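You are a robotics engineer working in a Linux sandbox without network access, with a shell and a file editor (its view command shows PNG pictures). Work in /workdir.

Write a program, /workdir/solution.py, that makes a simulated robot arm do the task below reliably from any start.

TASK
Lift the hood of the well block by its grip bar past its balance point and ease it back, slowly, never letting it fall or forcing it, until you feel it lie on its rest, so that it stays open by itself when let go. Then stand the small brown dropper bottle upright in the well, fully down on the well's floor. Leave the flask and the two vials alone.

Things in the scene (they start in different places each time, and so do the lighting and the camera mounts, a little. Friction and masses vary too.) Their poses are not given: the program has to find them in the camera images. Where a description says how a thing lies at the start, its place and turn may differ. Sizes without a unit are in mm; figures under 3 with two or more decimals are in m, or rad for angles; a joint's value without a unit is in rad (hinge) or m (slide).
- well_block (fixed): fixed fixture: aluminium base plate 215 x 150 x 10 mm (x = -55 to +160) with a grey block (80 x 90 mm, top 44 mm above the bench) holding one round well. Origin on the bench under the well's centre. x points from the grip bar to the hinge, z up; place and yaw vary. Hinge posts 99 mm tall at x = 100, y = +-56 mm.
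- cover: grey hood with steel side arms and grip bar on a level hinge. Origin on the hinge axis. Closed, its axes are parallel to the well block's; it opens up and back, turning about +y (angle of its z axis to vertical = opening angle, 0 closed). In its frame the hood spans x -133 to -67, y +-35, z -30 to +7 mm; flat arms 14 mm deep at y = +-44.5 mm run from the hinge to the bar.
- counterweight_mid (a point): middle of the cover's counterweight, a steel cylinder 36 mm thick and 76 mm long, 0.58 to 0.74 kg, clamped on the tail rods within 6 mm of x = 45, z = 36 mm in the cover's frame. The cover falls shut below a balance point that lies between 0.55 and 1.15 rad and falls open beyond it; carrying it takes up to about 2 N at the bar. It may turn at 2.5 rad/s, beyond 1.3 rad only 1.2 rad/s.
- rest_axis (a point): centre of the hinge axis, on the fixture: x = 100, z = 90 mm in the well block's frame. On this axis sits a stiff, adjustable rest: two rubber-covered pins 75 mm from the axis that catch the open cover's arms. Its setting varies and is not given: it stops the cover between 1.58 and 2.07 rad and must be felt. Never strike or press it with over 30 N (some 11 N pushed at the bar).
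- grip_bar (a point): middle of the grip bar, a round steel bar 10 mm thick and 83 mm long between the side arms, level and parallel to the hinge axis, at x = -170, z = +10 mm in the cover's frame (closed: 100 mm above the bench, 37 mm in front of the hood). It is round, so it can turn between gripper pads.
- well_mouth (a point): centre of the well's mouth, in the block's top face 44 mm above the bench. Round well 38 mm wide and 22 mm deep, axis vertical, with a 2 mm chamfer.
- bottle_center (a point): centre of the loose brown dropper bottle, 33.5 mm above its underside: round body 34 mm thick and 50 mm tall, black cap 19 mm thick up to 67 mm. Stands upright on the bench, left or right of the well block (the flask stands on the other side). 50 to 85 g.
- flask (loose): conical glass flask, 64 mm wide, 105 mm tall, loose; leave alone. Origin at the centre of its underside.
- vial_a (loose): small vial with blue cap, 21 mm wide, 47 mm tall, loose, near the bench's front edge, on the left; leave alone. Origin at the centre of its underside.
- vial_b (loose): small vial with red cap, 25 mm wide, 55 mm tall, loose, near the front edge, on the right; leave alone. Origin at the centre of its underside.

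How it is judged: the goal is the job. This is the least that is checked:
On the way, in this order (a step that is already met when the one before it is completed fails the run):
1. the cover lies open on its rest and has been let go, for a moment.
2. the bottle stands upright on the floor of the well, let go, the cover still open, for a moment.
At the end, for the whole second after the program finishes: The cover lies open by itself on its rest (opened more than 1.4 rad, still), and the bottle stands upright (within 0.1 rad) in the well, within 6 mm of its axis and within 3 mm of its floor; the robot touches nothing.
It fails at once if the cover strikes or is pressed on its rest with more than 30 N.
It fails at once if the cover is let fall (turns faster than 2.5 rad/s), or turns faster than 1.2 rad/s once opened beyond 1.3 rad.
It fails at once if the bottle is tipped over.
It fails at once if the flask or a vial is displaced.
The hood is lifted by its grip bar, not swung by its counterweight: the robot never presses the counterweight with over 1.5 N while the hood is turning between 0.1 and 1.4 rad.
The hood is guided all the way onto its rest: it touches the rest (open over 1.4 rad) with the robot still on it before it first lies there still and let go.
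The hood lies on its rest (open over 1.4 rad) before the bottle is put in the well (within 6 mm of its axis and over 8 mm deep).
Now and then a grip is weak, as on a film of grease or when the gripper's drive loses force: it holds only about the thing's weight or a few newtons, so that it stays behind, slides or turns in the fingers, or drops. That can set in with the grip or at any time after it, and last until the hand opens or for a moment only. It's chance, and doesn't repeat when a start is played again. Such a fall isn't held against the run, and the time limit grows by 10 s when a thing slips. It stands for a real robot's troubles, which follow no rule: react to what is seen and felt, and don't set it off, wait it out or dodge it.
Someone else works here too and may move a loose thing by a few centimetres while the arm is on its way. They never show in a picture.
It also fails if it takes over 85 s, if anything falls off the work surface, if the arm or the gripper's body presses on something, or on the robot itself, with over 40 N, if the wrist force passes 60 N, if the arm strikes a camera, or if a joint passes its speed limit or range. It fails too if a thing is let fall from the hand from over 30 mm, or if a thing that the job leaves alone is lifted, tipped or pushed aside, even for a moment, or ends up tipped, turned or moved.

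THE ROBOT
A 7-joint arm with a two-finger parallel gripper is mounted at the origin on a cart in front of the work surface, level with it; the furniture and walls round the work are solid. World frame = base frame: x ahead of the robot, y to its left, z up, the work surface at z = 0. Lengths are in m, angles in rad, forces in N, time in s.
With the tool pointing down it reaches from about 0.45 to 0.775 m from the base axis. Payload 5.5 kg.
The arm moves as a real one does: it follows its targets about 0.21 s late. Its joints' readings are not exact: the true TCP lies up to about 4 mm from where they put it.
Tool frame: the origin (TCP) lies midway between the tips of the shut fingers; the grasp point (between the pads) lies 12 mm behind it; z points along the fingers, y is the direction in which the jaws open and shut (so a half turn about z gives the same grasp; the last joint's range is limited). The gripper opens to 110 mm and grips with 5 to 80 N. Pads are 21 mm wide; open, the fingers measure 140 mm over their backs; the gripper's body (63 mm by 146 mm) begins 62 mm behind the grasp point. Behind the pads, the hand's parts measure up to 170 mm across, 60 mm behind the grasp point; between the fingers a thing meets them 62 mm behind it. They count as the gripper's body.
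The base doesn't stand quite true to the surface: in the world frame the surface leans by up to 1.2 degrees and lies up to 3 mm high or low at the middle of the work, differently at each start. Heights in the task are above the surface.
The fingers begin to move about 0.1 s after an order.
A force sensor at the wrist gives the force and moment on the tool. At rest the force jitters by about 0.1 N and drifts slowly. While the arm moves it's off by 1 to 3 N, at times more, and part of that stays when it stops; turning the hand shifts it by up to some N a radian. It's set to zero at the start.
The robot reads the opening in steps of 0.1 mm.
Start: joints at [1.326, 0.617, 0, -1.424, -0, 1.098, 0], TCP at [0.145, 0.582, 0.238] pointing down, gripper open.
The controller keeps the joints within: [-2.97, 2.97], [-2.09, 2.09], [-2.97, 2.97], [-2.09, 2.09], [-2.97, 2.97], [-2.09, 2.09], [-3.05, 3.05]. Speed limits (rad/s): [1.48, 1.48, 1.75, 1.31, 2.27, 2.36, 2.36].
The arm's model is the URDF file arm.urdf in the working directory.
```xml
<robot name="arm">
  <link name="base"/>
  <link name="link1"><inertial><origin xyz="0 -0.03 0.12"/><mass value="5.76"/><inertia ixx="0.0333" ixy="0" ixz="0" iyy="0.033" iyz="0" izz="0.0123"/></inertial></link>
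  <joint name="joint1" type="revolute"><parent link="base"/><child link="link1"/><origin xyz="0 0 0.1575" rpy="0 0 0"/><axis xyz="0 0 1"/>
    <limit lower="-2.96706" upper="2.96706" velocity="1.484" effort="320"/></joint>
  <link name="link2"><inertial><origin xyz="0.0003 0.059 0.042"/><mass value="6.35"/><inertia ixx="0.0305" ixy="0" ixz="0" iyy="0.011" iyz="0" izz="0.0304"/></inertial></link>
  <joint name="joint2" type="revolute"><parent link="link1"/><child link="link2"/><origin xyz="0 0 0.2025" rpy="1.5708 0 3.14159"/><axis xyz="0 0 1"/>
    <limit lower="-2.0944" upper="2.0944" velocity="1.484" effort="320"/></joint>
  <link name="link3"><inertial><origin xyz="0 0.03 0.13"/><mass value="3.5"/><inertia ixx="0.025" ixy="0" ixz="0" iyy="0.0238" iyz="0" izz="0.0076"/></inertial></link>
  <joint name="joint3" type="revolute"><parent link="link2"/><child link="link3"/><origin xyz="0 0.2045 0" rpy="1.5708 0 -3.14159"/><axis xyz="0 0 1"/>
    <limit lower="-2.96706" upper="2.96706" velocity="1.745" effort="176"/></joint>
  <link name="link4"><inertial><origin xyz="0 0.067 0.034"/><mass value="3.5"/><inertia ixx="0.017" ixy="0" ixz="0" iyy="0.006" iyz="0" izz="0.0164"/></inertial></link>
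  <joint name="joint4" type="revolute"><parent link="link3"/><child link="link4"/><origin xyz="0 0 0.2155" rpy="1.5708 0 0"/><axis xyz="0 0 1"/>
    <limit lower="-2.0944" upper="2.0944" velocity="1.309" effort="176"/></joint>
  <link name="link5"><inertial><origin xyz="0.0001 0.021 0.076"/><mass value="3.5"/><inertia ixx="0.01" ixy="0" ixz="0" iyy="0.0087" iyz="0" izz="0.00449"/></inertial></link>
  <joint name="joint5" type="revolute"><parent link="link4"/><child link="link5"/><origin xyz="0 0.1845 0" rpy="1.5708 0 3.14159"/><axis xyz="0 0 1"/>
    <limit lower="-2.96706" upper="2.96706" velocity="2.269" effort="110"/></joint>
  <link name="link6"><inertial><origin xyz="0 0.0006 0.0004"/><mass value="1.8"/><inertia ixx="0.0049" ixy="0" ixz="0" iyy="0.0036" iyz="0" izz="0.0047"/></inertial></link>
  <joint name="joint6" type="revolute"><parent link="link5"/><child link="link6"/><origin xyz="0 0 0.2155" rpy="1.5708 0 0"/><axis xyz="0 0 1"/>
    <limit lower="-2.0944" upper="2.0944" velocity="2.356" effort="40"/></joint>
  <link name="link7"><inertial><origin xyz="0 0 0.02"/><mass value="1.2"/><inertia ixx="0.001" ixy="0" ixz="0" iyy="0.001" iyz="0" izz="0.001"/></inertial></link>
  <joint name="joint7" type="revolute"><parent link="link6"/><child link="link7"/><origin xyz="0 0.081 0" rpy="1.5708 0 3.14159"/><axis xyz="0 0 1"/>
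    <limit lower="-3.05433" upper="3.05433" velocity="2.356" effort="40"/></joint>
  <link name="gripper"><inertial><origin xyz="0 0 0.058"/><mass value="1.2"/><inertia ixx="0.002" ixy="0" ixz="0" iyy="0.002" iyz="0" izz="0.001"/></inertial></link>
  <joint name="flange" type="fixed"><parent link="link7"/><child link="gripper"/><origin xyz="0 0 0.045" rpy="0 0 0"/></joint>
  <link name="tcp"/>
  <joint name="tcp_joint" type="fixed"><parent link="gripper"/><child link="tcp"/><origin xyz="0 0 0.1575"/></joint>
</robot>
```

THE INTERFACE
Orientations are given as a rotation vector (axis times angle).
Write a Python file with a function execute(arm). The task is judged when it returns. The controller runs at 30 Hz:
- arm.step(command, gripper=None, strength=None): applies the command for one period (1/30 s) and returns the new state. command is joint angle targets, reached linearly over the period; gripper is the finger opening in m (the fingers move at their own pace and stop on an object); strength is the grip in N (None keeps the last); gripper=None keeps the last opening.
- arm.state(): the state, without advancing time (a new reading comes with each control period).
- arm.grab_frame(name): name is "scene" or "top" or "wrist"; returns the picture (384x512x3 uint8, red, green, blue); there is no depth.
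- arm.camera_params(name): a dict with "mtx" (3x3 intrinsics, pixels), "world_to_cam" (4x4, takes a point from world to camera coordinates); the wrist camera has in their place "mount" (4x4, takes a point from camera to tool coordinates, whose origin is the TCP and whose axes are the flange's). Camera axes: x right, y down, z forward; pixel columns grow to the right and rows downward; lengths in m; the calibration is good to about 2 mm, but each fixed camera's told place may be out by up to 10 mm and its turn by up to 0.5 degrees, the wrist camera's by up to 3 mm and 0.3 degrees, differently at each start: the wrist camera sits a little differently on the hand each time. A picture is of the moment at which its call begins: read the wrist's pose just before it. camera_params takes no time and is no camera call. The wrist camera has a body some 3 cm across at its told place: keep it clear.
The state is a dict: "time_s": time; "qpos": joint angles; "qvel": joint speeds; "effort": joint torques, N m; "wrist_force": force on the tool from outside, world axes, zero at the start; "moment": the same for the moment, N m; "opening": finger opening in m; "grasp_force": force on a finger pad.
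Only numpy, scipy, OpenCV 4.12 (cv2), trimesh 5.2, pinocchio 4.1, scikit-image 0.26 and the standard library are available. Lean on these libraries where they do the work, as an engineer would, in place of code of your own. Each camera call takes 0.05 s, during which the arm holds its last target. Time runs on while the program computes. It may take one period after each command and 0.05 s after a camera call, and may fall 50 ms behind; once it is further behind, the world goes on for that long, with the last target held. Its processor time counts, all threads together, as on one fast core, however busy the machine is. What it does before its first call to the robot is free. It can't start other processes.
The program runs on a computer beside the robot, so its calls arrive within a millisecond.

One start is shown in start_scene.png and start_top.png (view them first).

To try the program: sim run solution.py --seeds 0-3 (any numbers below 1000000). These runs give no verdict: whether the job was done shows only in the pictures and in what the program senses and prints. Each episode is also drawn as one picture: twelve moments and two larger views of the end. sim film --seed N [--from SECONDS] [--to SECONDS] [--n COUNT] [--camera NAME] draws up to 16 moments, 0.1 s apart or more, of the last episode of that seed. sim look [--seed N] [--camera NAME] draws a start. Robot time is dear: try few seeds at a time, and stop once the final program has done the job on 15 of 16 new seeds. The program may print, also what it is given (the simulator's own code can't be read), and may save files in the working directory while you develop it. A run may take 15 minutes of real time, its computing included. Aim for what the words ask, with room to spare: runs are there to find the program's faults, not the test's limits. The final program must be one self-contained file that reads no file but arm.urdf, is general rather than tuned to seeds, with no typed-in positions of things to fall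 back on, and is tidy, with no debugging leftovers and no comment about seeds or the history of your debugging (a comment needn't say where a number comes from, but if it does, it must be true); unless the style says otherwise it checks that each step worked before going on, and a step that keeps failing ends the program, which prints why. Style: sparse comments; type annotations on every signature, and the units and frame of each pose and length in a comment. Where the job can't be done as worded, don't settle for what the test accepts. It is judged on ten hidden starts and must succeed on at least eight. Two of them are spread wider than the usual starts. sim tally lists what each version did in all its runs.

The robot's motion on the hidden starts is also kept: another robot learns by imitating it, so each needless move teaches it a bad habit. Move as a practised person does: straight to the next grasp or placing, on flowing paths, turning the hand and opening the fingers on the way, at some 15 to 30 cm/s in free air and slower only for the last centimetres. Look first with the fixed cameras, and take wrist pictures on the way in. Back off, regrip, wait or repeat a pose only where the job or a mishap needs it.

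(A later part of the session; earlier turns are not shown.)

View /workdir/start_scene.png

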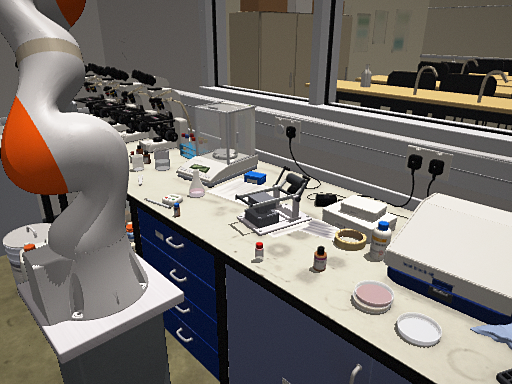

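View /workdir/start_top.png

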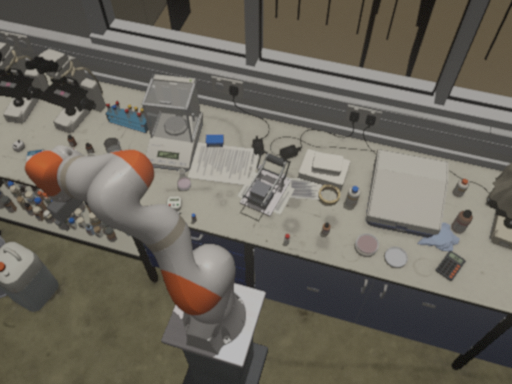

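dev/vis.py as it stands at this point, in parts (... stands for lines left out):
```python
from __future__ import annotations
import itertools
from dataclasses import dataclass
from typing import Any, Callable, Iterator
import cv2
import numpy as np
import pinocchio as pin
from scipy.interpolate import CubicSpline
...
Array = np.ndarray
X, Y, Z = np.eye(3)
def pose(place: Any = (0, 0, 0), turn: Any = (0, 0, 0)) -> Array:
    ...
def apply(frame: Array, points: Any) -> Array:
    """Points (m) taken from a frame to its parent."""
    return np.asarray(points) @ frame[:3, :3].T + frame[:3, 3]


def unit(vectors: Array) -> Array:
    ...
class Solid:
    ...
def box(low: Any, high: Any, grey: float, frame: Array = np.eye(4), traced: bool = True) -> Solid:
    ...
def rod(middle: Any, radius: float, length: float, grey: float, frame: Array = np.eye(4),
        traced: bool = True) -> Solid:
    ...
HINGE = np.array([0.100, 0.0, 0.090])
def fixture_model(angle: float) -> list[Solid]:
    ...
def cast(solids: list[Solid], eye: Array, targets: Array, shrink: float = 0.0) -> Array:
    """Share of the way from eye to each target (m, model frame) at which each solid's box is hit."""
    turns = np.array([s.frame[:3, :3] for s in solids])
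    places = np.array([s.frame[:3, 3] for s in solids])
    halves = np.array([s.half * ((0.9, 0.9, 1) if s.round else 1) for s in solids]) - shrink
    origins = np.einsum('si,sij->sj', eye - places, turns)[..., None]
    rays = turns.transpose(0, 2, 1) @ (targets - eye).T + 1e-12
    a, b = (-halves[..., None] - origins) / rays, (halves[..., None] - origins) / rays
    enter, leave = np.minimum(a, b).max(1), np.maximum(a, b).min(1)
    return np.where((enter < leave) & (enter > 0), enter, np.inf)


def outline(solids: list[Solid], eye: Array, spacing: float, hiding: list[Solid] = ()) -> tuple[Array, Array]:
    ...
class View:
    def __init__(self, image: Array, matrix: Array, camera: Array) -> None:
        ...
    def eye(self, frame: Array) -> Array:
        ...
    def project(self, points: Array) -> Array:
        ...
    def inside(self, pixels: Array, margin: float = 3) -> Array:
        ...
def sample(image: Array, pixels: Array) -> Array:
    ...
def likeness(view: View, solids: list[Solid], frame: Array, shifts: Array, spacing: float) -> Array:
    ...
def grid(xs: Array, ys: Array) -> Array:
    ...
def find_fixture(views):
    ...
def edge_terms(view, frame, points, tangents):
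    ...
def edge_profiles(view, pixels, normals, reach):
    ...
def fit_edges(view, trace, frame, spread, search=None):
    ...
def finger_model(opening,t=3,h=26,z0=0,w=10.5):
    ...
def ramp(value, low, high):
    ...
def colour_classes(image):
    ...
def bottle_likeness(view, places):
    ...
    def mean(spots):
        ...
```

```bash
cd /workdir; cat > solution.py <<'E'
"""Open the well block's hood onto its rest, then stand the dropper bottle in the well.

Lengths are in m, angles in rad, forces in N and frames are the world's, unless a comment says otherwise.
A pose is a 4x4 matrix from its own frame to its parent's. The hand frame is the tool frame moved to the
grasp point. An aim is six numbers: the grasp point, a lean (rotation vector about x and y) and a yaw.
"""
from __future__ import annotations

import itertools
from dataclasses import dataclass
from functools import cached_property
from typing import Any, Iterator, Sequence

import cv2
import numpy as np
import pinocchio as pin
from scipy.interpolate import BSpline

cv2.setNumThreads(1)
Array = np.ndarray
X, Y, Z = np.eye(3)
MODEL = pin.buildModelFromUrdf("arm.urdf")
DATA = MODEL.createData()
TCP = MODEL.getFrameId("tcp")

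PERIOD = 1 / 30  # s
CAMERA_TIME = 0.05  # s
TRIES = 4
FINGERTIP = 0.012  # m beyond the grasp point, hand frame
SHOULDER = np.array([0.0, 0.0, 0.36])  # m, world
WRIST_BACK = 0.2715  # m from the grasp point back to the wrist's centre
REACH = (0.43, 0.785)  # m from shoulder to wrist centre
LAST_JOINT = 2.98  # rad, usable range to either side

HINGE = np.array([0.100, 0.0, 0.090])  # m, block frame
BAR = np.array([-0.170, 0.0, 0.010])  # m, cover frame
BAR_RADIUS = float(np.linalg.norm(BAR))  # m from the hinge
REST_RANGE = (1.58, 2.07)  # rad of opening
WELL_FLOOR, WELL_MOUTH = 0.022, 0.044  # m, heights in the block frame
BOTTLE_WIDTH = 0.034  # m
BOTTLE_GRASP = 0.039  # m from the bottle's underside up to the grasp point
BAR_GAP, BOTTLE_GAP = 0.028, 0.052  # m between the open fingers
BAR_GRIP, BOTTLE_GRIP = 10.0, 25.0  # N


class Failure(Exception):
    """A step that cannot be done; it ends the program."""


# Geometry

def pose(place: Any = (0, 0, 0), turn: Any = (0, 0, 0)) -> Array:
    """Pose from a place (m) and a rotation vector (rad), both in the parent frame."""
    return pin.SE3(pin.exp3(np.array(turn, float)), np.array(place, float)).homogeneous


def apply(frame: Array, points: Any) -> Array:
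    """Points (m) taken from a frame to its parent."""
    return np.asarray(points) @ frame[:3, :3].T + frame[:3, 3]


def unit(vectors: Array) -> Array:
    return vectors / (np.linalg.norm(vectors, axis=-1, keepdims=True) + 1e-12)


def ramp(value: Any, low: float, high: float) -> Any:
    return np.clip((value - low) / (high - low), 0, 1)


def span(reach: float, step: float) -> Array:
    return np.arange(-round(reach / step), round(reach / step) + 1) * step


def grid(*axes: Any) -> Array:
    return np.stack(np.meshgrid(*axes, indexing="ij"), -1).reshape(-1, len(axes)).astype(float)


def azimuth(vector: Array) -> float:
    return float(np.arctan2(vector[1], vector[0]))


def lean_of(direction: Array) -> Array:
    """Lean (rad about world x and y) that takes the vertical to a direction."""
    axis = np.cross(Z, direction)
    return (unit(axis) * np.arctan2(np.linalg.norm(axis), direction[2]))[:2]


def hand_pose(aim: Array) -> Array:
    """World pose of the hand frame at an aim."""
    return pose(aim[:3], (aim[3], aim[4], 0)) @ pose(turn=Z * aim[5]) @ np.diag([-1.0, 1, -1, 1])


def overreach(aim: Array) -> float:
    """How far (m) the wrist would be outside its comfortable reach."""
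    distance = np.linalg.norm(apply(hand_pose(aim), -WRIST_BACK * Z) - SHOULDER)
    return max(0.0, REACH[0] - distance, distance - REACH[1])


# Solid models

@dataclass
class Solid:
    """A box, or a cylinder about its own z; pose and half sizes (m) in the model's frame."""
    frame: Array
    half: Array
    grey: float = 0.5
    traced: bool = True
    round: bool = False


def box(low: Any, high: Any, frame: Array = np.eye(4), **looks: Any) -> Solid:
    """Box between two corners, given in mm in a frame."""
    low, high = np.array(low) / 1000, np.array(high) / 1000
    return Solid(frame @ pose((low + high) / 2), np.abs(high - low) / 2, **looks)


def rod(middle: Any, radius: float, length: float, frame: Array = np.eye(4), upright: bool = False,
        **looks: Any) -> Solid:
    """Cylinder along a frame's y (or z if upright); middle, radius and length in mm in that frame."""
    placed = frame @ pose(np.array(middle) / 1000, X * (0 if upright else np.pi / 2))
    return Solid(placed, np.array([radius, radius, length / 2]) / 1000, round=True, **looks)


def arm_frame(angle: float) -> Array:
    """Block-frame pose on the hinge whose -x runs along the cover's arms, at an opening angle (rad)."""
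    return pose(HINGE, Y * (angle + np.arctan2(BAR[2], -BAR[0])))


def base_model() -> list[Solid]:
    """Plate, block, well mouth and hinge posts, in the block frame."""
    return [box((-55, -75, 0), (160, 75, 10), grey=0.9),
            box((-40, -45, 10), (40, 45, 44), grey=0.25),
            rod((0, 0, 44), 21, 0.2, upright=True, grey=0.25),
            *(box((88, side * 52, 10), (112, side * 60, 99), traced=False) for side in (-1, 1))]


def cover_model(angle: float, traced: bool = True) -> list[Solid]:
    """The cover at an opening angle (rad), in the block frame."""
    cover = pose(HINGE, Y * angle)
    tail = cover @ pose(turn=-Y * np.arctan2(36, 45))
    solids = [box((-133, -35, -30), (-67, 35, 7), cover, grey=0.35, traced=traced),
              rod(BAR * 1000, 5, 95, cover, grey=0.3, traced=traced),
              rod((0, 0, 0), 6, 83, cover, grey=0.35),
              rod((45, 0, 36), 18, 76, cover, grey=0.25, traced=False)]
    for side in (-1, 1):
        solids += [box((-175, side * 41.5, -7), (0, side * 47.5, 7), arm_frame(angle), traced=traced),
                   box((0, side * 40, -5), (75, side * 49, 5), tail, traced=False)]
    return solids


def rest_model(angle: float) -> list[Solid]:
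    """The rest's pins and their levers when set to stop the cover at an angle (rad), in the block frame."""
    lever = arm_frame(angle + np.arcsin(12 / 75))
    return [solid for side in (-1, 1) for solid in (
        rod((-75, side * 54, 0), 5, 32, lever),
        box((-75, side * 62, -5), (0, side * 70, 5), lever, traced=False))]


def bottle_model() -> list[Solid]:
    """Body up to the shoulder, and cap; origin at the centre of the underside."""
    return [rod((0, 0, 23.5), 17, 46, upright=True), rod((0, 0, 58.5), 9.5, 17, upright=True)]


def finger_model(opening: float) -> list[Solid]:
    """Pads and fingers at an opening (m), in the hand frame."""
    gap = opening * 500
    return [solid for side in (-1, 1) for solid in (
        box((-10.5, side * gap, -14), (10.5, side * (gap + 3), 12)),
        box((-10.5, side * (gap + 3), -62), (10.5, side * (gap + 15), 12), traced=False))]


def hand_model(opening: float, mount: Array) -> list[Solid]:
    """Fingers at an opening (m), gripper body, wrist, and camera at its mount pose, in the hand frame."""
    return finger_model(opening) + [box((-32, -85, -150), (32, 85, -60)), box((-60, -60, -330), (60, 60, -150)),
                                    box((-20, -20, -30), (20, 20, 15), mount)]


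def placed(solids: list[Solid], frame: Array) -> list[Solid]:
    """Solids taken from a frame to its parent."""
    return [Solid(frame @ s.frame, s.half, s.grey, s.traced, s.round) for s in solids]


def wire_points(solids: list[Solid]) -> Array:
    """Points (m, model frame) along the edges of the solids' bounding boxes."""
    points = []
    for solid, axis in itertools.product(solids, range(3)):
        along = np.linspace(-1, 1, 2 + int(solid.half[axis] / 0.01))
        points.append(apply(solid.frame, np.roll(grid(along, (-1, 1), (-1, 1)), axis, 1) * solid.half))
    return np.vstack(points)


def clearance(solids: list[Solid], frames: Array, points: Array) -> Array:
    """Least distance (m) from world points to the solids, for each world pose of their model."""
    inverse = np.linalg.inv(frames[:, None] @ np.array([s.frame for s in solids])).astype(np.float32)
    local = inverse[..., :3, :3] @ points.T.astype(np.float32) + inverse[..., :3, 3:]
    outside = np.maximum(np.abs(local) - np.array([s.half for s in solids], np.float32)[..., None], 0)
    return np.sqrt((outside ** 2).sum(2).min((1, 2)))


def cast(solids: list[Solid], eye: Array, targets: Array, shrink: float = 0.0) -> Array:
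    """Share of the way from the eye to each target (m, model frame) at which each solid is hit."""
    turns = np.array([s.frame[:3, :3] for s in solids])
    origins = np.einsum("si,sij->sj", eye - np.array([s.frame[:3, 3] for s in solids]), turns)[..., None]
    halves = np.array([s.half * ((0.9, 0.9, 1) if s.round else 1) for s in solids])[..., None]
    halves = np.maximum(halves - shrink, 0)
    rays = turns.transpose(0, 2, 1) @ (targets - eye).T + 1e-12
    a, b = (-halves - origins) / rays, (halves - origins) / rays
    enter, leave = np.minimum(a, b).max(1), np.maximum(a, b).min(1)
    return np.where((enter < leave) & (enter > 0), enter, np.inf)


def facing_edges(solid: Solid, eye: Array, spacing: float) -> Iterator[tuple[Array, Array]]:
    """Points and tangents of the edges turned to the eye; eye, spacing and points in m, the solid's frame."""
    half, lines = solid.half, []
    if solid.round:
        spread = np.arccos(min(1.0, half[0] / (np.hypot(eye[0], eye[1]) + 1e-9)))
        if spread > 0:
            lines = [(half[0] * np.array([np.cos(a), np.sin(a), 0]), 2)
                     for a in azimuth(eye) + np.array([-spread, spread])]
        around = np.linspace(0, 2 * np.pi, int(2 * np.pi * half[0] / spacing), endpoint=False)
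        outward = np.c_[np.cos(around), np.sin(around), 0 * around]
        for end in (-1, 1):
            rim = outward[(end * eye[2] > half[2]) != (outward @ eye > half[0])]
            yield rim * half[0] + end * half[2] * Z, np.c_[-rim[:, 1], rim[:, 0], rim[:, 2]]
    else:
        for axis, a, b in itertools.product(range(3), (-1, 1), (-1, 1)):
            signs = np.array((a, b, 0, a, b)[2 - axis:5 - axis])
            if (signs * eye > half).any():
                lines.append((signs * half, axis))
    for middle, axis in lines:
        count = int(2 * half[axis] / spacing)
        tangents = np.eye(3)[[axis] * count]
        yield middle + tangents * (np.arange(count)[:, None] - (count - 1) / 2) * spacing, tangents


def outline(solids: list[Solid], eye: Array, spacing: float, screens: list[Solid]) -> tuple[Array, Array]:
    """Edge points and tangents hidden neither by the model nor by screens; all in m, model frame."""
    points, tangents, owners = [], [], []
    for index, solid in enumerate(solids):
        if solid.traced:
            edges = list(facing_edges(solid, apply(np.linalg.inv(solid.frame), eye), spacing))
            points.append(apply(solid.frame, np.vstack([edge[0] for edge in edges])))
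            tangents.append(np.vstack([edge[1] for edge in edges]) @ solid.frame[:3, :3].T)
            owners += [index] * len(points[-1])
    points, tangents = np.vstack(points), np.vstack(tangents)
    hits = cast(solids + screens, eye, points, 0.0003)
    hits[owners, np.arange(len(points))] = np.inf
    seen = hits.min(0) > 1
    return points[seen], tangents[seen]


# Vision

@dataclass
class View:
    """A picture with its intrinsics (px), the camera's world pose and the world solids that screen it."""
    image: Array
    matrix: Array
    camera: Array
    screens: list[Solid]

    @cached_property
    def grey(self) -> Array:
        return cv2.cvtColor(self.image.astype(np.float32), cv2.COLOR_RGB2GRAY)

    @cached_property
    def colours(self) -> Array:
        """Three channels: how brown, how dark and how vividly red or blue each pixel is, 0 to 1."""
        some = self.image[::8, ::8].reshape(-1, 3).astype(np.float32)
        level = some.sum(1)
        low, high = np.percentile(level, (65, 90))
        white = some[(level >= low) & (level <= high)].mean(0)
        red, green, blue = (c.astype(np.float32) / w + 0.03 for c, w in zip(cv2.split(self.image), white))
        vivid = np.maximum(ramp(blue / red, 1.3, 1.8) * ramp(blue, 0.25, 0.45),
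                           ramp(red / green, 2.4, 3.2) * ramp(red, 0.4, 0.6))
        brown = ramp(red / green, 1.08, 1.35) * ramp(green / blue, 0.95, 1.08) * (1 - vivid)
        return cv2.merge([brown, ramp(np.maximum(red, blue), 0.85, 0.45), vivid])

    def projection(self) -> Array:
        return self.matrix @ np.linalg.inv(self.camera)[:3]

    def project(self, points: Array) -> Array:
        """Pixels of world points (m)."""
        seen = apply(self.projection(), points)
        return seen[..., :2] / np.maximum(seen[..., 2:], 1e-3)

    def trace(self, solids: list[Solid], frame: Array, spacing: float) -> tuple[Array, Array]:
        """Visible outline (m, model frame) of a model at a world pose, one point per spacing (m)."""
        inverse = np.linalg.inv(frame)
        return outline(solids, apply(inverse, self.camera[:3, 3]), spacing, placed(self.screens, inverse))


def sample(image: Array, pixels: Array) -> Array:
    return cv2.remap(image, pixels.astype(np.float32), None, cv2.INTER_LINEAR, borderMode=cv2.BORDER_REPLICATE)


def likeness(view: View, solids: list[Solid], frame: Array, shifts: Array, stride: int) -> Array:
    """Correlation of the picture with the model drawn at a world pose, for each world shift (m) of it."""
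    eye = apply(np.linalg.inv(frame), view.camera[:3, 3])
    corners = np.vstack([apply(s.frame, grid(*[(-1, 1)] * 3) * (s.half + 0.012)) for s in solids])
    hull = cv2.convexHull(view.project(apply(frame, corners)).astype(np.int32))
    rows, columns = np.nonzero(cv2.fillConvexPoly(np.zeros(view.grey.shape, np.uint8), hull, 1)[::stride, ::stride])
    rays = np.c_[columns * stride, rows * stride, np.ones(len(rows))] @ np.linalg.inv(view.matrix).T
    rays = rays @ (frame[:3, :3].T @ view.camera[:3, :3]).T
    hits = np.vstack([cast(solids, eye, eye + rays), -eye[2] / rays[:, 2]])
    drawn = np.array([s.grey for s in solids] + [0.8], np.float32)[hits.argmin(0)]
    seen = apply(view.projection(), apply(frame, eye + rays * hits.min(0)[:, None])).astype(np.float32)
    moved = (shifts @ view.projection()[:, :3].T).astype(np.float32)
    u, v, w = (moved[:, i, None] + seen[:, i] for i in range(3))
    values = cv2.remap(cv2.GaussianBlur(view.grey, (0, 0), stride / 3), u / w, v / w, cv2.INTER_LINEAR)
    values -= values.mean(1, keepdims=True)
    return values @ unit(drawn - drawn.mean()) / (np.sqrt(np.einsum("ij,ij->i", values, values)) + 1e-6)


def find_block(views: list[View]) -> tuple[Array, Array]:
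    """World pose of the shut fixture from the fixed cameras, and its place (m) according to each."""
    solids = base_model() + cover_model(0.0)
    middle, yaws = 0.58 * X, span(0.8, 0.2)
    xs, ys = span(0.195, 0.013), span(0.325, 0.013)
    shifts = grid(xs, ys, [0])
    # The cameras disagree a little, so each may slide the model by itself.
    scores = np.array([sum(cv2.dilate(likeness(view, solids, pose(middle, Z * yaw), shifts, 4).reshape(len(xs), -1),
                                      np.ones((3, 3))).ravel() for view in views) for yaw in yaws])
    turn, place = np.unravel_index(scores.argmax(), scores.shape)
    middle, yaws = middle + shifts[place], yaws[turn] + span(0.25, 0.05)
    shifts = grid(span(0.036, 0.004), span(0.036, 0.004), [0])
    scores = np.array([[likeness(view, solids, pose(middle, Z * yaw), shifts, 2) for view in views] for yaw in yaws])
    turn = scores.max(2).mean(1).argmax()
    if scores[turn].max(1).mean() < 0.35:
        raise Failure("the fixed cameras do not show the well block")
    places = middle + shifts[scores[turn].argmax(1)]
    return pose(places.mean(0), Z * yaws[turn]), places


def bottle_likeness(view: View, places: Array) -> Array:
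    """How well a bottle standing at each world place (m) explains the picture, 0 to 1."""
    side = unit(np.cross(places - view.camera[:3, 3], Z))
    axes = np.stack([side, np.cross(side, Z), np.broadcast_to(Z, side.shape), places], 1) @ view.projection()[:, :3].T
    axes[:, 3] += view.projection()[:, 3]

    def colours(spots: list[tuple[int, int, int]]) -> Array:
        """Mean colours at spots given in mm from the place: sideways, toward the camera and up."""
        u, v, w = ((np.c_[np.array(spots) / 1000, np.ones(len(spots))] @ axes[..., i].T).astype(np.float32)
                   for i in range(3))
        return cv2.remap(view.colours, u / w, v / w, cv2.INTER_LINEAR).mean(0).T

    shoulder = colours([(a, b, 46) for a, b in ((-13, 0), (-10, 10), (0, 14), (10, 10), (13, 0))])
    body = colours([(a, b, h) for a, b in ((-12, 5), (0, 13), (12, 5)) for h in (8, 28)])
    cap = colours([(a, b, 62) for a, b in ((-4, 0), (0, -4), (0, 4), (4, 0))])
    around = colours([(a, 0, h) for a in (-26, 26) for h in (15, 40)] + [(0, -26, 67)])
    brown = 0.65 * shoulder[0] + 0.35 * body[0] - around[0]
    dark = cap[1] * (1 - 0.6 * cap[0]) * (1 - 0.4 * around[1])
    return np.sqrt(np.maximum(brown, 0) * dark) * ramp(cap[2] + shoulder[2], 0.4, 0)


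def search_bottle(views: list[View], block: Array, middle: Array, reach: tuple[float, float],
                  step: float) -> tuple[Array, float]:
    """Likeliest world place (m) of the bottle on the bench within reach (m, x and y) of middle; its score."""
    xs, ys = middle[0] + span(reach[0], step), middle[1] + span(reach[1], step)
    places = grid(xs, ys, [0])
    places[:, 2] = (block[:3, 3] - places) @ block[:3, 2] / block[2, 2]
    scores = [bottle_likeness(view, places).reshape(len(xs), -1) for view in views]
    if len(views) > 1:
        scores = [(score + 2 * cv2.dilate(score, np.ones((3, 3)))) / 3 for score in scores]
    total = np.mean(scores, 0)
    return places[cv2.GaussianBlur(total, (3, 3), 0.5).argmax()], float(total.max())


def edge_terms(view: View, frame: Array, points: Array, tangents: Array) -> tuple[Array, Array, Array]:
    """Edge pixels, their normals, and their shift (px) per motion (m, rad; model frame) of the model."""
    pixels = view.project(apply(frame, points))
    slopes = (view.project(apply(frame, points[:, None] + 1e-5 * np.eye(3))) - pixels[:, None]) / 1e-5
    along = unit(np.einsum("nji,nj->ni", slopes, tangents))
    normals = np.c_[-along[:, 1], along[:, 0]]
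    push = np.einsum("nji,ni->nj", slopes, normals)
    inside = ((pixels > 3) & (pixels < np.array(view.grey.shape[::-1]) - 4)).all(1)
    return pixels[inside], normals[inside], np.c_[push, np.cross(points, push)][inside]


def edge_profiles(view: View, pixels: Array, normals: Array, reach: int) -> tuple[Array, Array]:
    """Grey slope and edge strength (0 to 1) across each edge pixel, from -reach to +reach px."""
    across = pixels[:, None] + np.arange(-reach - 1, reach + 2)[:, None] * normals[:, None]
    along = np.c_[normals[:, 1], -normals[:, 0]][:, None]
    values = sum(sample(view.grey, across + k * along) for k in (-2, -1, 0, 1, 2)) / 5
    slope = np.abs(values[:, 2:] - values[:, :-2])
    return slope, np.minimum(4 * slope / (values[:, 1:-1] + 20), 1)


def fit_edges(view: View, solids: list[Solid], start: Array, spread: Sequence[float], spacing: float,
              trials: Array | None = None) -> tuple[Array, float]:
    """World pose near start that lays the model's edges on the picture's, and the share of them found.

    Spread (how far start may be out) and trials (motions tried first) are in m and rad, model frame.
    """
    frame, stiffness = start, np.array(spread) ** -2.0
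    points, tangents = view.trace(solids, frame, spacing)
    if trials is not None:
        pixels, normals, jacobian = edge_terms(view, frame, points, tangents)
        if len(pixels) < 12:
            return start, 0.0
        shifts = np.rint(trials.astype(np.float32) @ jacobian.T.astype(np.float32)).astype(np.int32)
        reach = min(int(np.abs(shifts).max()), 60)
        strength = cv2.GaussianBlur(edge_profiles(view, pixels, normals, reach)[1], (7, 1), 1.5)
        index = np.clip(shifts, -reach, reach) + (np.arange(len(pixels), dtype=np.int32) * (2 * reach + 1) + reach)
        best = trials[strength.take(index).mean(1).argmax()]
        frame = frame @ pose(best[:3], best[3:])
        points, tangents = view.trace(solids, frame, spacing)
    for reach in (6, 4, 3, 3):
        pixels, normals, jacobian = edge_terms(view, frame, points, tangents)
        if len(pixels) < 12:
            return start, 0.0
        slope, strength = edge_profiles(view, pixels, normals, reach)
        left, middle, right = slope[:, :-2], slope[:, 1:-1], slope[:, 2:]
        peaks = (middle >= left) & (middle > right) & (middle > 4)
        offsets = np.arange(1 - reach, reach) + 0.5 * (left - right) / np.minimum(left - 2 * middle + right, -1e-6)
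        moved = np.linalg.inv(start) @ frame
        moved, step = np.r_[moved[:3, 3], pin.log3(moved[:3, :3])], np.zeros(6)
        for width in (reach / 2, reach / 3, reach / 4):
            weights = peaks * strength[:, 1:-1] * np.exp(-0.5 * ((offsets - (jacobian @ step)[:, None]) / width) ** 2)
            weights /= 4 * (weights.sum(1, keepdims=True) + 0.2)
            step = np.linalg.solve(jacobian.T * weights.sum(1) @ jacobian + np.diag(stiffness),
                                   jacobian.T @ (weights * offsets).sum(1) - stiffness * moved)
        frame = frame @ pose(step[:3], step[3:])
    return frame, float((peaks & (np.abs(offsets - (jacobian @ step)[:, None]) < 1)).any(1).mean())


def sight_rest(view: View, block: Array, opened: float) -> float | None:
    """Angle (rad) at which the rest's near pin seems set to stop the cover, now opened by an angle."""
    return None


def clutter_points(views: list[View], bottle: Array) -> tuple[Array, Array]:
    """World points (m) just above the bench round the bottle, and how surely something stands at each."""
    points = bottle + grid(span(0.15, 0.005), span(0.15, 0.005), [0.008])
    marks = []
    for view in views:
        mark = sample(view.colours, view.project(points)[None])[0].max(1)
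        own = [rod((0, 0, 33), 26, 80, pose(bottle), upright=True)]
        marks.append(np.where(cast(own, view.camera[:3, 3], points)[0] < 1, np.nan, mark))
    surety = np.nan_to_num(np.fmin(*marks))
    return points[surety > 0.1], surety[surety > 0.1]


# Motion

def hand_at(joints: Array) -> Array:
    """World pose of the hand frame at joint angles (rad)."""
    pin.framesForwardKinematics(MODEL, DATA, joints)
    return DATA.oMf[TCP].homogeneous @ pose(-FINGERTIP * Z)


class Robot:
    def __init__(self, arm: Any) -> None:
        self.arm = arm
        self.state = arm.state()
        self.joints = np.array(self.state["qpos"])
        self.aim = np.r_[self.hand[:3, 3], 0, 0, self.joints[0] - self.joints[6]]
        self.mount = pose(FINGERTIP * Z) @ arm.camera_params("wrist")["mount"]  # camera pose, hand frame
        self.camera_shifts = {"top": np.zeros(3), "scene": np.zeros(3)}  # m, world
        self.orders: dict[str, float] = {}
        self.owed = 0.0  # s of motion lost to camera calls

    @property
    def hand(self) -> Array:
        return hand_at(np.array(self.state["qpos"]))

    @property
    def force(self) -> Array:
        return np.array(self.state["wrist_force"])

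    @property
    def opening(self) -> float:
        return self.state["opening"]

    def fingers(self, opening: float, strength: float = BOTTLE_GRIP) -> None:
        """Order an opening (m) and a grip (N), sent with the next step."""
        self.orders = {"gripper": opening, "strength": strength}

    def step(self, aim: Array) -> None:
        """Head for an aim during one period, with the elbow kept up."""
        target, joints = hand_pose(aim) @ pose(FINGERTIP * Z), self.joints.copy()
        for _ in range(3):
            now = hand_at(joints) @ pose(FINGERTIP * Z)
            error = np.r_[target[:3, 3] - now[:3, 3], pin.log3(target[:3, :3] @ now[:3, :3].T)]
            jacobian = pin.computeFrameJacobian(MODEL, DATA, joints, TCP, pin.LOCAL_WORLD_ALIGNED)
            jacobian[:, 2] = 0
            joints += jacobian.T @ np.linalg.solve(jacobian @ jacobian.T + 1e-4 * np.eye(6), error)
        change = np.clip(joints, MODEL.lowerPositionLimit + 0.025, MODEL.upperPositionLimit - 0.025) - self.joints
        self.joints = self.joints + change / max(1.0, np.abs(change / (0.9 * PERIOD * MODEL.velocityLimit)).max())
        self.aim = np.array(aim)
        self.state = self.arm.step(self.joints, **self.orders)

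    def tick(self) -> float:
        """Time (s) by which a motion should advance this period, making up for camera calls."""
        extra = min(self.owed, 0.75 * PERIOD)
        self.owed -= extra
        return PERIOD + extra

    def hold(self, seconds: float) -> None:
        self.owed = 0.0
        for _ in range(round(seconds / PERIOD)):
            self.step(self.aim)

    def settle(self, within: float) -> None:
        """Let the arm catch up with its aim to within a distance (m)."""
        for _ in range(15):
            if np.linalg.norm(self.hand[:3, 3] - self.aim[:3]) < within:
                return
            self.hold(PERIOD)

    def halt(self) -> None:
        """Stop where the arm is, not where it was told to be."""
        self.step(np.r_[self.hand[:3, 3], self.aim[3:]])

    def wrist_view(self) -> View:
        hand, matrix = self.hand, self.arm.camera_params("wrist")["mtx"]
        self.owed = CAMERA_TIME
        return View(self.arm.grab_frame("wrist"), matrix, hand @ self.mount, placed(finger_model(self.opening), hand))

    def fixed_views(self) -> list[View]:
        views = []
        for name, shift in self.camera_shifts.items():
            told = self.arm.camera_params(name)
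            camera = pose(shift) @ np.linalg.inv(told["world_to_cam"])
            views.append(View(self.arm.grab_frame(name), told["mtx"], camera, []))
        return views

    def calibrate_mount(self) -> None:
        """Correct the wrist camera's mount by where it sees the finger pads."""
        view = self.wrist_view()
        view.camera, view.screens = self.mount, []
        trials = grid(*[span(0.005, 0.001)] * 3, [0], [0], [0])
        seen, found = fit_edges(view, finger_model(self.opening), np.eye(4), [0.003] * 6, 0.001, trials)
        if found > 0.45:
            self.mount = np.linalg.inv(seen) @ self.mount


def route(start: Array, vias: Sequence[Array], goal: Array, straight: float = 0.0, count: int = 120) -> Array:
    """Aims on a spline from one aim to another, drawn by world via points (m).

    The hand's turn is over before the last straight stretch (m).
    """
    points = np.vstack([start[:3], *vias, goal[:3]])
    degree = min(3, len(points) - 1)
    knots = np.r_[[0] * degree, np.linspace(0, 1, len(points) - degree + 1), [1] * degree]
    path = BSpline(knots, points, degree)(np.linspace(0, 1, count))
    lengths = arc_lengths(path)
    share = ramp(lengths, 0, max(lengths[-1] - straight, lengths[-1] / 2, 1e-6))
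    return np.c_[path, start[3:] + np.outer(share ** 2 * (3 - 2 * share), goal[3:] - start[3:])]


def arc_lengths(path: Array) -> Array:
    return np.r_[0, np.cumsum(np.linalg.norm(np.diff(path[:, :3], axis=0), axis=1))]


class Glide:
    """Follows a route, whose goal may be corrected on the way; iterating yields the length (m) left."""

    def __init__(self, robot: Robot, aims: Array, speed: float = 0.27, end_speed: float = 0.025) -> None:
        self.robot, self.aims, self.end_speed = robot, aims, end_speed
        self.lengths = arc_lengths(aims)
        turning = np.abs(np.diff(aims[:, 5])) / (np.diff(self.lengths) + 1e-9)
        self.speed = min(speed, 1.5 / (turning.max() + 1e-9))  # m/s
        self.goal = aims[-1].copy()
        robot.owed = 0.0

    def __iter__(self) -> Iterator[float]:
        done, speed, offset, drift = 0.0, 0.0, np.zeros(6), np.zeros(6)
        limits = np.array([0.12, 0.12, 0.12, 0.4, 0.4, 1.2])  # m/s and rad/s
        while True:
            left, pending = self.lengths[-1] - done, self.goal - self.aims[-1] - offset
            due = np.abs(pending / limits).max()  # s still needed for the correction
            if left <= 0 and due < 0.003:
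                return
            period = self.robot.tick()
            allowed = min(self.speed, self.end_speed + 2.8 * left)
            if due > 0.04:
                allowed = min(allowed, max(left - 0.05, 0) / (due + 0.15))
            speed = np.clip(allowed, speed - 1.2 * period, speed + 0.7 * period)
            done = min(self.lengths[-1], done + speed * period)
            drift += 0.5 * (np.clip(6 * pending, -limits, limits) - drift)
            offset += drift * PERIOD
            self.robot.step(np.array([np.interp(done, self.lengths, column) for column in self.aims.T]) + offset)
            yield self.lengths[-1] - done

    def run(self) -> None:
        for _ in self:
            pass


class Give:
    """Turns a force (N) into a displacement (m) along it, so that the stiff arm yields."""

    def __init__(self, slack: float, limit: float) -> None:
        self.slack, self.limit, self.total = slack, limit, 0.0

    def __call__(self, force: float) -> float:
        excess = force - np.clip(force, -self.slack, self.slack)
        self.total = np.clip(self.total + 0.00055 * excess * PERIOD, -self.limit, self.limit)
        return self.total + 0.00006 * excess


def due_now(marks: list[float], value: float) -> bool:
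    """Whether a falling value has passed the next of its marks, which is then struck off."""
    if marks and value < marks[0]:
        marks.pop(0)
        return True
    return False


# The job

class Job:
    def __init__(self, robot: Robot) -> None:
        self.robot = robot
        robot.calibrate_mount()
        self.first_views = robot.fixed_views()
        self.block, self.block_sightings = find_block(self.first_views)  # world pose; world places, m
        self.block_checked = False
        self.angle = 0.0  # rad, the cover's opening
        self.bottle = np.eye(4)  # world pose of the underside's centre
        self.clutter = (np.zeros((0, 3)), np.zeros(0))

    def run(self) -> None:
        self.open_cover()
        self.stand_bottle()

    def refine_block(self, view: View) -> bool:
        solids = base_model() + cover_model(self.angle, traced=self.angle == 0)
        if self.block_checked:
            spread, trials = [0.003] * 3 + [0.004, 0.004, 0.01], grid(*[span(0.004, 0.001)] * 2, *[[0]] * 4)
        else:
            spread = [0.015, 0.015, 0.004, 0.008, 0.008, 0.06]
            trials = grid(span(0.027, 0.003), span(0.027, 0.003), [0], [0], [0], span(0.09, 0.03))
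        block, found = fit_edges(view, solids, self.block, spread, 0.004 if self.block_checked else 0.006, trials)
        print("DBG block", self.robot.state["time_s"], (block[:3, 3] * 1000).round(1), pin.log3(block[:3, :3]).round(3), round(found, 2))
        if found > (0.3 if self.block_checked else 0.43):
            self.block, self.block_checked = block, True
            return True
        return False

    # The cover

    def bar_aim(self, angle: float, tilt: float) -> Array:
        """Aim that holds the bar at an opening angle, the fingers tilted away from the robot (rad)."""
        place = apply(self.block @ pose(HINGE, Y * angle), BAR)
        lean = lean_of(self.block[:3, :3] @ np.array([-np.sin(tilt), 0, np.cos(tilt)]))
        return np.r_[place, lean, azimuth(self.block[:3, 1])]

    def bar_tilt(self, angles: Sequence[float], direction: int) -> float:
        """Least tilt (rad) in one direction that keeps the bar within reach at these opening angles."""
        for tilt in direction * np.arange(0, 0.7, 0.04):
            if not any(overreach(self.bar_aim(angle, tilt)) for angle in angles):
                return float(tilt)
        raise Failure("the grip bar is out of reach")

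    def open_cover(self) -> None:
        robot = self.robot
        tilts = self.bar_tilt([0.0], -1), self.bar_tilt([1.6, 1.85, 2.1], 1)
        for _ in range(TRIES):
            if self.reach_bar(tilts[0]) and self.swing_cover(tilts):
                robot.fingers(BAR_GAP, BAR_GRIP)
                robot.hold(0.1)
                return
            robot.fingers(BAR_GAP, BAR_GRIP)
            robot.hold(0.3)
            if robot.aim[2] < self.bar_aim(0.25, 0)[2]:
                self.back_off(0.045)
        raise Failure("the cover could not be guided onto its rest")

    def back_off(self, distance: float) -> None:
        """Draw the hand back along its fingers by a distance (m)."""
        robot = self.robot
        goal = np.r_[robot.aim[:3] - distance * robot.hand[:3, 2], robot.aim[3:]]
        Glide(robot, route(robot.aim, [], goal), 0.2, 0.05).run()

    def reach_bar(self, tilt: float) -> bool:
        """Bring the open fingers round the shut cover's bar, the hand tilted by an angle (rad)."""
        robot, goal = self.robot, self.bar_aim(0, tilt)
        start, up = robot.aim, -hand_pose(goal)[:3, 2]
        height = float(np.clip((start[:3] - goal[:3]) @ up, 0.04, 0.13))
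        vias = [goal[:3] + height * up, goal[:3] + height / 2 * up]
        if np.linalg.norm(start[:2] - goal[:2]) > 0.25:
            radius = (np.linalg.norm(start[:2]) + np.linalg.norm(goal[:2])) / 2
            vias.insert(0, np.r_[radius * unit(start[:2] + goal[:2]), start[2]])
        robot.fingers(BAR_GAP, BAR_GRIP)
        glide, marks, zero = Glide(robot, route(start, vias, goal, 0.06)), [0.15, 0.10, 0.05], robot.force
        for left in glide:
            if left > 0.04:
                zero += 0.3 * (robot.force - zero)
            if due_now(marks, left):
                self.refine_block(robot.wrist_view())
                glide.goal = self.bar_aim(0, tilt)
            if (not marks and not self.block_checked) or np.linalg.norm(robot.force - zero) > 8:
                print("the way to the grip bar is not as expected")
                robot.halt()
                return False
        return True

    def swing_cover(self, tilts: tuple[float, float]) -> bool:
        """Grip the bar and lead it along its arc until the rest is felt; tilts (rad) at the arc's ends."""
        robot = self.robot
        robot.settle(0.003)
        robot.fingers(0.0, BAR_GRIP)
        zero = np.zeros(3)
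        for _ in range(4):
            robot.hold(PERIOD)
            zero += robot.force / 4
        for _ in range(20):
            if robot.state["grasp_force"] > 0.5 * BAR_GRIP:
                break
            robot.hold(PERIOD)
        hinge, axis = apply(self.block, HINGE), self.block[:3, 1]
        outward, along = Give(0.8, 0.006), Give(1.5, 0.004)
        angle = rate = usual = press = 0.0
        marks, sightings, felt = [-0.7, -0.95, -1.2], [], 0
        creep_from = REST_RANGE[0] - 0.05
        while angle < REST_RANGE[1] + 0.1:
            if robot.opening < 0.007:
                print("the grip bar slipped out of the fingers")
                return False
            radial = unit(robot.hand[:3, 3] - hinge)
            force = robot.force - zero
            resistance = -force @ np.cross(axis, radial)
            if angle > creep_from:
                press = resistance - usual
                usual += 0.05 * np.clip(press, -0.5, 0.5) * (press < 1)
                rate = 0.035 * np.clip(1 - press / 3, -1, 1)
                felt = felt + 1 if press > 2 else 0
                if felt >= 8:
                    self.angle = angle
                    print("DBG felt", angle, self.measured_angle(), sightings, outward.total, along.total)
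                    return True
            else:
                usual += 0.15 * (resistance - usual)
                rate = min(rate + 1.2 * PERIOD, 0.6, 0.035 + 3 * (creep_from - angle))
                if angle > 0.15 and resistance > 8:
                    print("the cover resists too early")
                    robot.halt()
                    return False
            angle += rate * robot.tick()
            eased = angle - 0.00015 * max(press - 0.8, 0) / BAR_RADIUS
            aim = self.bar_aim(eased, np.interp(angle, (0.2, 1.5), tilts))
            aim[:3] += outward(force @ radial) * unit(aim[:3] - hinge) + along(force @ axis) * axis
            robot.step(aim)
            if due_now(marks, -angle):
                sightings.append(sight_rest(robot.wrist_view(), self.block, self.measured_angle()))
        raise Failure("no rest was felt within its range")

    def measured_angle(self) -> float:
        """The cover's opening (rad) if its bar is at the grasp point."""
        x, _, z = apply(np.linalg.inv(self.block), self.robot.hand[:3, 3]) - HINGE
        return float(np.arctan2(z, -x) - np.arctan2(BAR[2], -BAR[0]))

    # The bottle

    def obstacles(self) -> Array:
        """World points (m) on the fixture with its cover open."""
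        return apply(self.block, wire_points(base_model() + cover_model(self.angle) + rest_model(self.angle)))

    def best_route(self, routes: list[tuple[list[Array], Array, float]], solids: list[Solid]) -> Array:
        """The shortest of some routes (vias, goal, straight end) that keeps hand-frame solids off the fixture."""
        obstacles, costs = self.obstacles(), []
        for vias, goal, straight in routes:
            aims = route(self.robot.aim, vias, goal, straight, 24)
            room = clearance(solids, np.array([hand_pose(aim) for aim in aims]), obstacles)
            short = np.maximum(0.018 - room, 0) + [overreach(aim) for aim in aims]
            costs.append(arc_lengths(aims)[-1] + 10 * short.sum())
            print("DBG route", round(costs[-1], 3), room[4:-4].min().round(3))
            if not short[4:-4].any():
                break
        return route(self.robot.aim, *routes[int(np.argmin(costs))])

    def well_aim(self, height: float) -> Array:
        """Aim at a height (m, block frame) over the well, the camera turned away from the open hood."""
        place = apply(self.block, height * Z)
        yaw = min(azimuth(self.block[:3, 0]) + np.pi, azimuth(place) + LAST_JOINT - 0.03)
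        return np.r_[place, lean_of(self.block[:3, 2]), yaw]

    def grasp_aim(self, yaw: float) -> Array:
        return np.r_[apply(self.bottle, BOTTLE_GRASP * Z), lean_of(self.block[:3, 2]), yaw]

    def grasp_yaw(self, avoid: Sequence[float]) -> float:
        """Yaw (rad) that keeps fingers and hand off the bottle's neighbours with little turning."""
        yaws = azimuth(self.bottle[:3, 3]) + LAST_JOINT - 0.03 - np.arange(0, np.pi, 0.13)
        frames = np.array([hand_pose(self.grasp_aim(yaw)) for yaw in yaws])
        room = clearance(hand_model(BOTTLE_GAP, self.robot.mount), frames, self.obstacles())
        points, surety = self.clutter
        towards = (points - self.bottle[:3, 3])[:, :2]
        nearness = surety * ramp(np.linalg.norm(towards, axis=1), 0.085, 0.04)
        crowding = (frames[:, :2, 1] @ unit(towards).T) ** 2 @ nearness
        turning = np.abs(yaws - self.robot.aim[5]) + np.abs(yaws - self.well_aim(0)[5])
        cost = 300 * np.maximum(0.02 - room, 0) + 0.15 * crowding + 0.3 * turning - 0.1 * yaws
        for yaw in avoid:
            cost += 5 * np.cos(yaws - yaw) ** 2
        print("DBG yaw", yaws[cost.argmin()].round(2), room[cost.argmin()].round(3), crowding[::3].round(1))
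        return float(yaws[cost.argmin()])

    def survey_bottle(self) -> None:
        """Find the bottle and its neighbours with the fixed cameras, now aligned by the fixture."""
        for name, view, place in zip(self.robot.camera_shifts, self.first_views, self.block_sightings):
            self.robot.camera_shifts[name] = np.r_[(self.block[:3, 3] - place)[:2], 0]
            view.camera = pose(self.robot.camera_shifts[name]) @ view.camera
        place, score = search_bottle(self.first_views, self.block, 0.57 * X, (0.23, 0.58), 0.007)
        print("DBG survey", place.round(3), score)
        self.clutter = clutter_points(self.first_views, place)
        self.bottle = pose(place, (*lean_of(self.block[:3, 2]), 0))

    def track_bottle(self, view: View) -> bool:
        """Update the standing bottle's pose from a wrist picture."""
        place, score = search_bottle([view], self.block, self.bottle[:3, 3], (0.09, 0.09), 0.003)
        if score < 0.45:
            print("DBG no bottle", score)
            return False
        start = pose(np.r_[place[:2], self.bottle[2, 3]], (*lean_of(self.block[:3, 2]), 0))
        trials = grid(span(0.006, 0.001), span(0.006, 0.001), *[[0]] * 4)
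        bottle, found = fit_edges(view, bottle_model(), start, [0.005, 0.005, 0.002] + [0.002] * 3, 0.0015, trials)
        print("DBG bottle", self.robot.state["time_s"], (bottle[:3, 3] * 1000).round(1), round(score, 2), round(found, 2))
        if found > 0.4:
            self.bottle = bottle
        return found > 0.4

    def stand_bottle(self) -> None:
        self.survey_bottle()
        avoid: list[float] = []
        for _ in range(TRIES):
            if self.pick_bottle(avoid) and self.seat_bottle():
                return
        raise Failure("the bottle could not be stood in the well")

    def pick_bottle(self, avoid: list[float]) -> bool:
        """Go to the bottle and grip it; a yaw (rad) at which the fingers meet something is added to avoid."""
        robot, start = self.robot, self.robot.aim
        goal, back = self.grasp_aim(self.grasp_yaw(avoid)), -robot.hand[:3, 2]
        leave = [start[:3] + 0.025 * back, start[:3] + 0.05 * back]
        height = max(start[2] - goal[2], 0.1)
        arrive = [goal[:3] + min(height, 0.13) * Z, goal[:3] + 0.06 * Z]
        middle = np.r_[(start[:2] + 2 * goal[:2]) / 3, leave[1][2]]
        detours = [[middle - front * self.block[:3, 0] + rise * Z] for front, rise in ((0, 0), (0.06, 0.01), (0.12, 0.03))]
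        hand = hand_model(BAR_GAP, robot.mount)
        glide = Glide(robot, self.best_route([(leave + detour + arrive, goal, 0.08) for detour in detours], hand))
        marks, seen, zero, planned_for = [0.18, 0.125, 0.085, 0.055], False, robot.force, goal[:3]
        for left in glide:
            if np.linalg.norm(robot.hand[:3, 3] - start[:3]) > 0.03:
                robot.fingers(BOTTLE_GAP)
            if left > 0.05:
                zero += 0.3 * (robot.force - zero)
            if due_now(marks, left):
                seen = self.track_bottle(robot.wrist_view())
                glide.goal = self.grasp_aim(glide.goal[5])
                if np.linalg.norm(glide.goal[:2] - planned_for[:2]) > 0.015:
                    glide.goal[5], planned_for = self.grasp_yaw(avoid), glide.goal[:3]
                if not marks and not seen:
                    print("the bottle is not where it was")
                    return False
            if np.linalg.norm(robot.force - zero) > 7:
                print("the fingers met something beside the bottle")
                robot.halt()
                avoid.append(glide.goal[5])
                return False
        robot.settle(0.002)
        robot.fingers(0.0)
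        for _ in range(25):
            robot.hold(PERIOD)
            if robot.state["grasp_force"] > 0.8 * BOTTLE_GRIP:
                break
        print("DBG grip", robot.state["time_s"], robot.opening, robot.state["grasp_force"])
        if abs(robot.opening - BOTTLE_WIDTH) > 0.003:
            print("the fingers did not close on the bottle's body")
            robot.fingers(BOTTLE_GAP)
            robot.hold(0.3)
            return False
        return True

    def seat_bottle(self) -> bool:
        """Carry the gripped bottle to the well, lower it to the floor and let go."""
        robot, start = self.robot, self.robot.aim
        held = np.linalg.inv(robot.hand) @ self.bottle  # bottle pose, hand frame
        hover = WELL_MOUTH + 0.008
        goal = self.well_aim(hover + BOTTLE_GRASP)
        level = goal[2] + 0.022
        leave = [start[:3] + 0.03 * Z, np.r_[start[:2], level]]
        arrive = [np.r_[goal[:2], level], goal[:3] + 0.01 * Z]
        x, y, _ = apply(np.linalg.inv(self.block), start[:3])
        detours = [[np.r_[apply(self.block, (ahead, 0.6 * y, 0))[:2], level]] for ahead in (0.6 * x, min(0.3 * x, 0), -0.04)]
        hand = hand_model(BOTTLE_WIDTH, robot.mount) + placed(bottle_model(), held)
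        glide = Glide(robot, self.best_route([(leave + detour + arrive, goal, 0.06) for detour in detours], hand), 0.24)
        marks = [glide.lengths[-1] - 0.05, 0.11, 0.06, 0.02]
        for left in glide:
            if abs(robot.opening - BOTTLE_WIDTH) > 0.003:
                print("DBG dropped", robot.state["time_s"])
                robot.hold(1.0)
                robot.wrist_view()
                robot.fixed_views()
                raise Failure("dropped")
            if due_now(marks, left):
                hand_now = robot.hand
                view = robot.wrist_view()
                seen, found = fit_edges(view, bottle_model(), hand_now @ held, [0.002, 0.001, 0.002, 0.005, 0.02, 0.002], 0.0015)
                seen = np.linalg.inv(hand_now) @ seen
                print("DBG held", robot.state["time_s"], (seen[:3, 3] * 1000).round(1), seen[:3, 2].round(3), round(found, 2))
                if len(marks) < 3:
                    view.screens += placed(bottle_model(), hand_now @ held)
                    self.refine_block(view)
                glide.goal = self.well_aim(hover + BOTTLE_GRASP)
        return self.lower_bottle(held)

    def lower_bottle(self, held: Array) -> bool:
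        """Feel the bottle, at a pose in the hand frame, down to the well's floor and let go."""
        robot, start = self.robot, self.robot.aim
        axes, zero = self.block[:3, :3].T, robot.force
        gives, sunk, felt = [Give(1.0, 0.006), Give(1.0, 0.006)], 0.0, 0
        while felt < 5:
            height = apply(np.linalg.inv(self.block) @ robot.hand, held[:3, 3])[2]  # of the underside
            ordered = apply(np.linalg.inv(self.block) @ hand_pose(robot.aim), held[:3, 3])[2]
            if height > WELL_MOUTH + 0.003:
                zero += 0.3 * (robot.force - zero)
            force = axes @ (robot.force - zero)
            speed = np.clip(0.006 + 3 * (ordered - WELL_FLOOR - 0.001), 0.006, 0.028)
            sunk += speed * np.clip(1 - force[2] / 4, -0.5, 1) * PERIOD
            felt = felt + 1 if force[2] > 2.5 else 0
            shift = [gives[0](force[0]), gives[1](force[1]), 0.00008 * max(force[2] - 1, 0) - sunk]
            robot.step(start + np.r_[shift @ axes, 0, 0, 0])
            if height < WELL_FLOOR - 0.006:
                break
        print("DBG seated", robot.state["time_s"], height, felt, gives[0].total, gives[1].total)
        robot.fingers(BOTTLE_GAP)
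        robot.hold(0.2)
        self.back_off(0.07)
        bottle, found = fit_edges(robot.wrist_view(), bottle_model(), self.block @ pose(WELL_FLOOR * Z), [0.003] * 3 + [0.01] * 3, 0.0015)
        print("DBG final", (apply(np.linalg.inv(self.block), bottle[:3, 3]) * 1000).round(1), found)
        return True


def execute(arm: Any) -> None:
    try:
        Job(Robot(arm)).run()
        print("done: the cover lies on its rest and the bottle stands in the well")
    except Failure as failure:
        print(f"stopped: {failure}")
E
cat > dev/go.sh <<'E'
cat solution.py dev/log.py > dev/logged.py; sim run dev/logged.py --seeds $1
E
sh dev/go.sh 3-4
```

```text
seed 3: ran (31.15 s, 0.18 s of it while the program computed)
  peaks (forces smoothed over 0.04 s; joint_speed as a share of its limit): {'wrist_N': 18.98, 'joint_speed': 0.73}; upsets: ['bottle was moved 25 mm at 2.3 s']
  printed:
    DBG block 2.7333 [5.595e+02 2.510e+01 4.000e-01] [ 0.003 -0.005  0.03 ] 0.56
    DBG block 2.9167 [561.3  24.   -1.7] [ 0.003 -0.015  0.035] 0.62
    DBG block 3.1333 [561.9  23.5  -2.2] [ 0.003 -0.022  0.042] 0.66
    DBG felt 2.0105992702373716 2.0099503484412984 [None, None, None] 0.005050502479164246 0.0011426619049579628
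    DBG survey [ 0.619  0.28  -0.   ] 0.7223442792892456
    DBG yaw 1.94 0.143 [0.8 0.9 0.7 0.4 0.1 0.  0.2 0.5 0.8]
    DBG route 0.744 0.026
    DBG bottle 23.3333 [605.9 301.3  -1.1] 1.0 1.0
    DBG yaw 1.85 0.164 [1.9 2.6 2.6 1.9 0.9 0.3 0.3 0.9 1.9]
    DBG bottle 23.55 [606.1 301.2  -1.1] 1.0 1.0
    DBG bottle 23.7 [606.  300.9  -0.9] 1.0 0.98
    DBG bottle 23.8167 [ 6.062e+02  3.006e+02 -5.000e-01] 0.99 0.92
    DBG grip 24.8667 0.03354 24.990676045417786
    DBG route 0.502 0.023
    DBG held 25.2333 [ 0.9 -0.4 39.8] [-0.001 -0.003 -1.   ] 0.77
    DBG held 26.0167 [ 0.3 -0.1 38.5] [-0.001 -0.004 -1.   ] 0.79
    DBG block 26.0167 [561.1  23.9  -0.9] [ 0.002 -0.023  0.045] 0.75
    DBG held 26.2333 [ 0.9 -0.6 40. ] [ 0.    -0.002 -1.   ] 0.82
    DBG block 26.2333 [561.6  23.3  -1.7] [ 0.005 -0.024  0.053] 0.72
    DBG held 26.5167 [ 0.8 -0.6 39.8] [-0. -0. -1.] 0.8
    DBG block 26.5167 [561.7  23.1  -2.3] [ 0.006 -0.024  0.05 ] 0.71
    DBG seated 28.9 0.02088531607449806 5 -0.0002752816733001272 0.0
    DBG final [ 0.8  0.1 18.9] 0.6685393258426966
    done: the cover lies on its rest and the bottle stands in the well
    log 0.146587
seed 4: ran (30.29 s, 0.46 s of it while the program computed)
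  peaks (forces smoothed over 0.04 s; joint_speed as a share of its limit): {'wrist_N': 13.96, 'joint_speed': 0.68}
  printed:
    DBG block 2.5667 [571.1 118.9   1.7] [-0.015  0.009 -0.254] 0.81
    DBG block 2.75 [570.8 118.9   2.6] [-0.017  0.01  -0.255] 0.81
    DBG block 2.9667 [570.9 118.4   2.1] [-0.013  0.008 -0.256] 0.77
    DBG felt 2.002316729820188 2.0011773016268943 [None, None, None] 0.004484414888238042 -0.00037599370235376144
    DBG survey [0.521 0.252 0.001] 0.8504214286804199
    DBG yaw 2.62 0.032 [1.1 0.6 0.1 0.  0.3 0.8 1.2 1.4 1.1]
    DBG route 0.748 0.023
    DBG bottle 23.0083 [517.2 251.7   1.8] 0.99 1.0
    DBG bottle 23.225 [517.4 252.1   2.6] 0.94 0.95
    DBG bottle 23.375 [517.4 251.9   2.7] 0.89 0.91
    DBG bottle 23.4917 [517.5 251.9   1.8] 0.92 0.84
    DBG grip 24.5417 0.03354 24.995099902153015
    DBG route 0.374 0.023
    DBG held 24.9083 [ 0.8 -0.6 40. ] [-0.003  0.003 -1.   ] 0.72
    DBG held 25.1583 [ 0.4 -0.4 38.9] [-0.005  0.003 -1.   ] 0.73
    DBG block 25.1583 [570.5 118.1   2.6] [-0.011  0.007 -0.256] 0.64
    DBG held 25.375 [ 0.2 -0.3 38.1] [-0.007  0.003 -1.   ] 0.75
    DBG block 25.375 [570.7 118.1   2.6] [-0.01   0.006 -0.253] 0.69
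    DBG held 25.6583 [ 0.8 -0.6 40.1] [-0.003  0.003 -1.   ] 0.79
    DBG block 25.6583 [570.6 117.8   2.2] [-0.011  0.005 -0.249] 0.82
    DBG seated 28.0417 0.021289975400213268 5 -9.369689671016408e-05 -8.747096879670836e-05
    DBG final [ 2.6  0.3 16.9] 0.7094972067039106
    done: the cover lies on its rest and the bottle stands in the well
    log 0.139837
seed 3 drawn, picture: /workdir/pics/film_24_3.png
seed 4 drawn, picture: /workdir/pics/film_24_4.png
2 run
```

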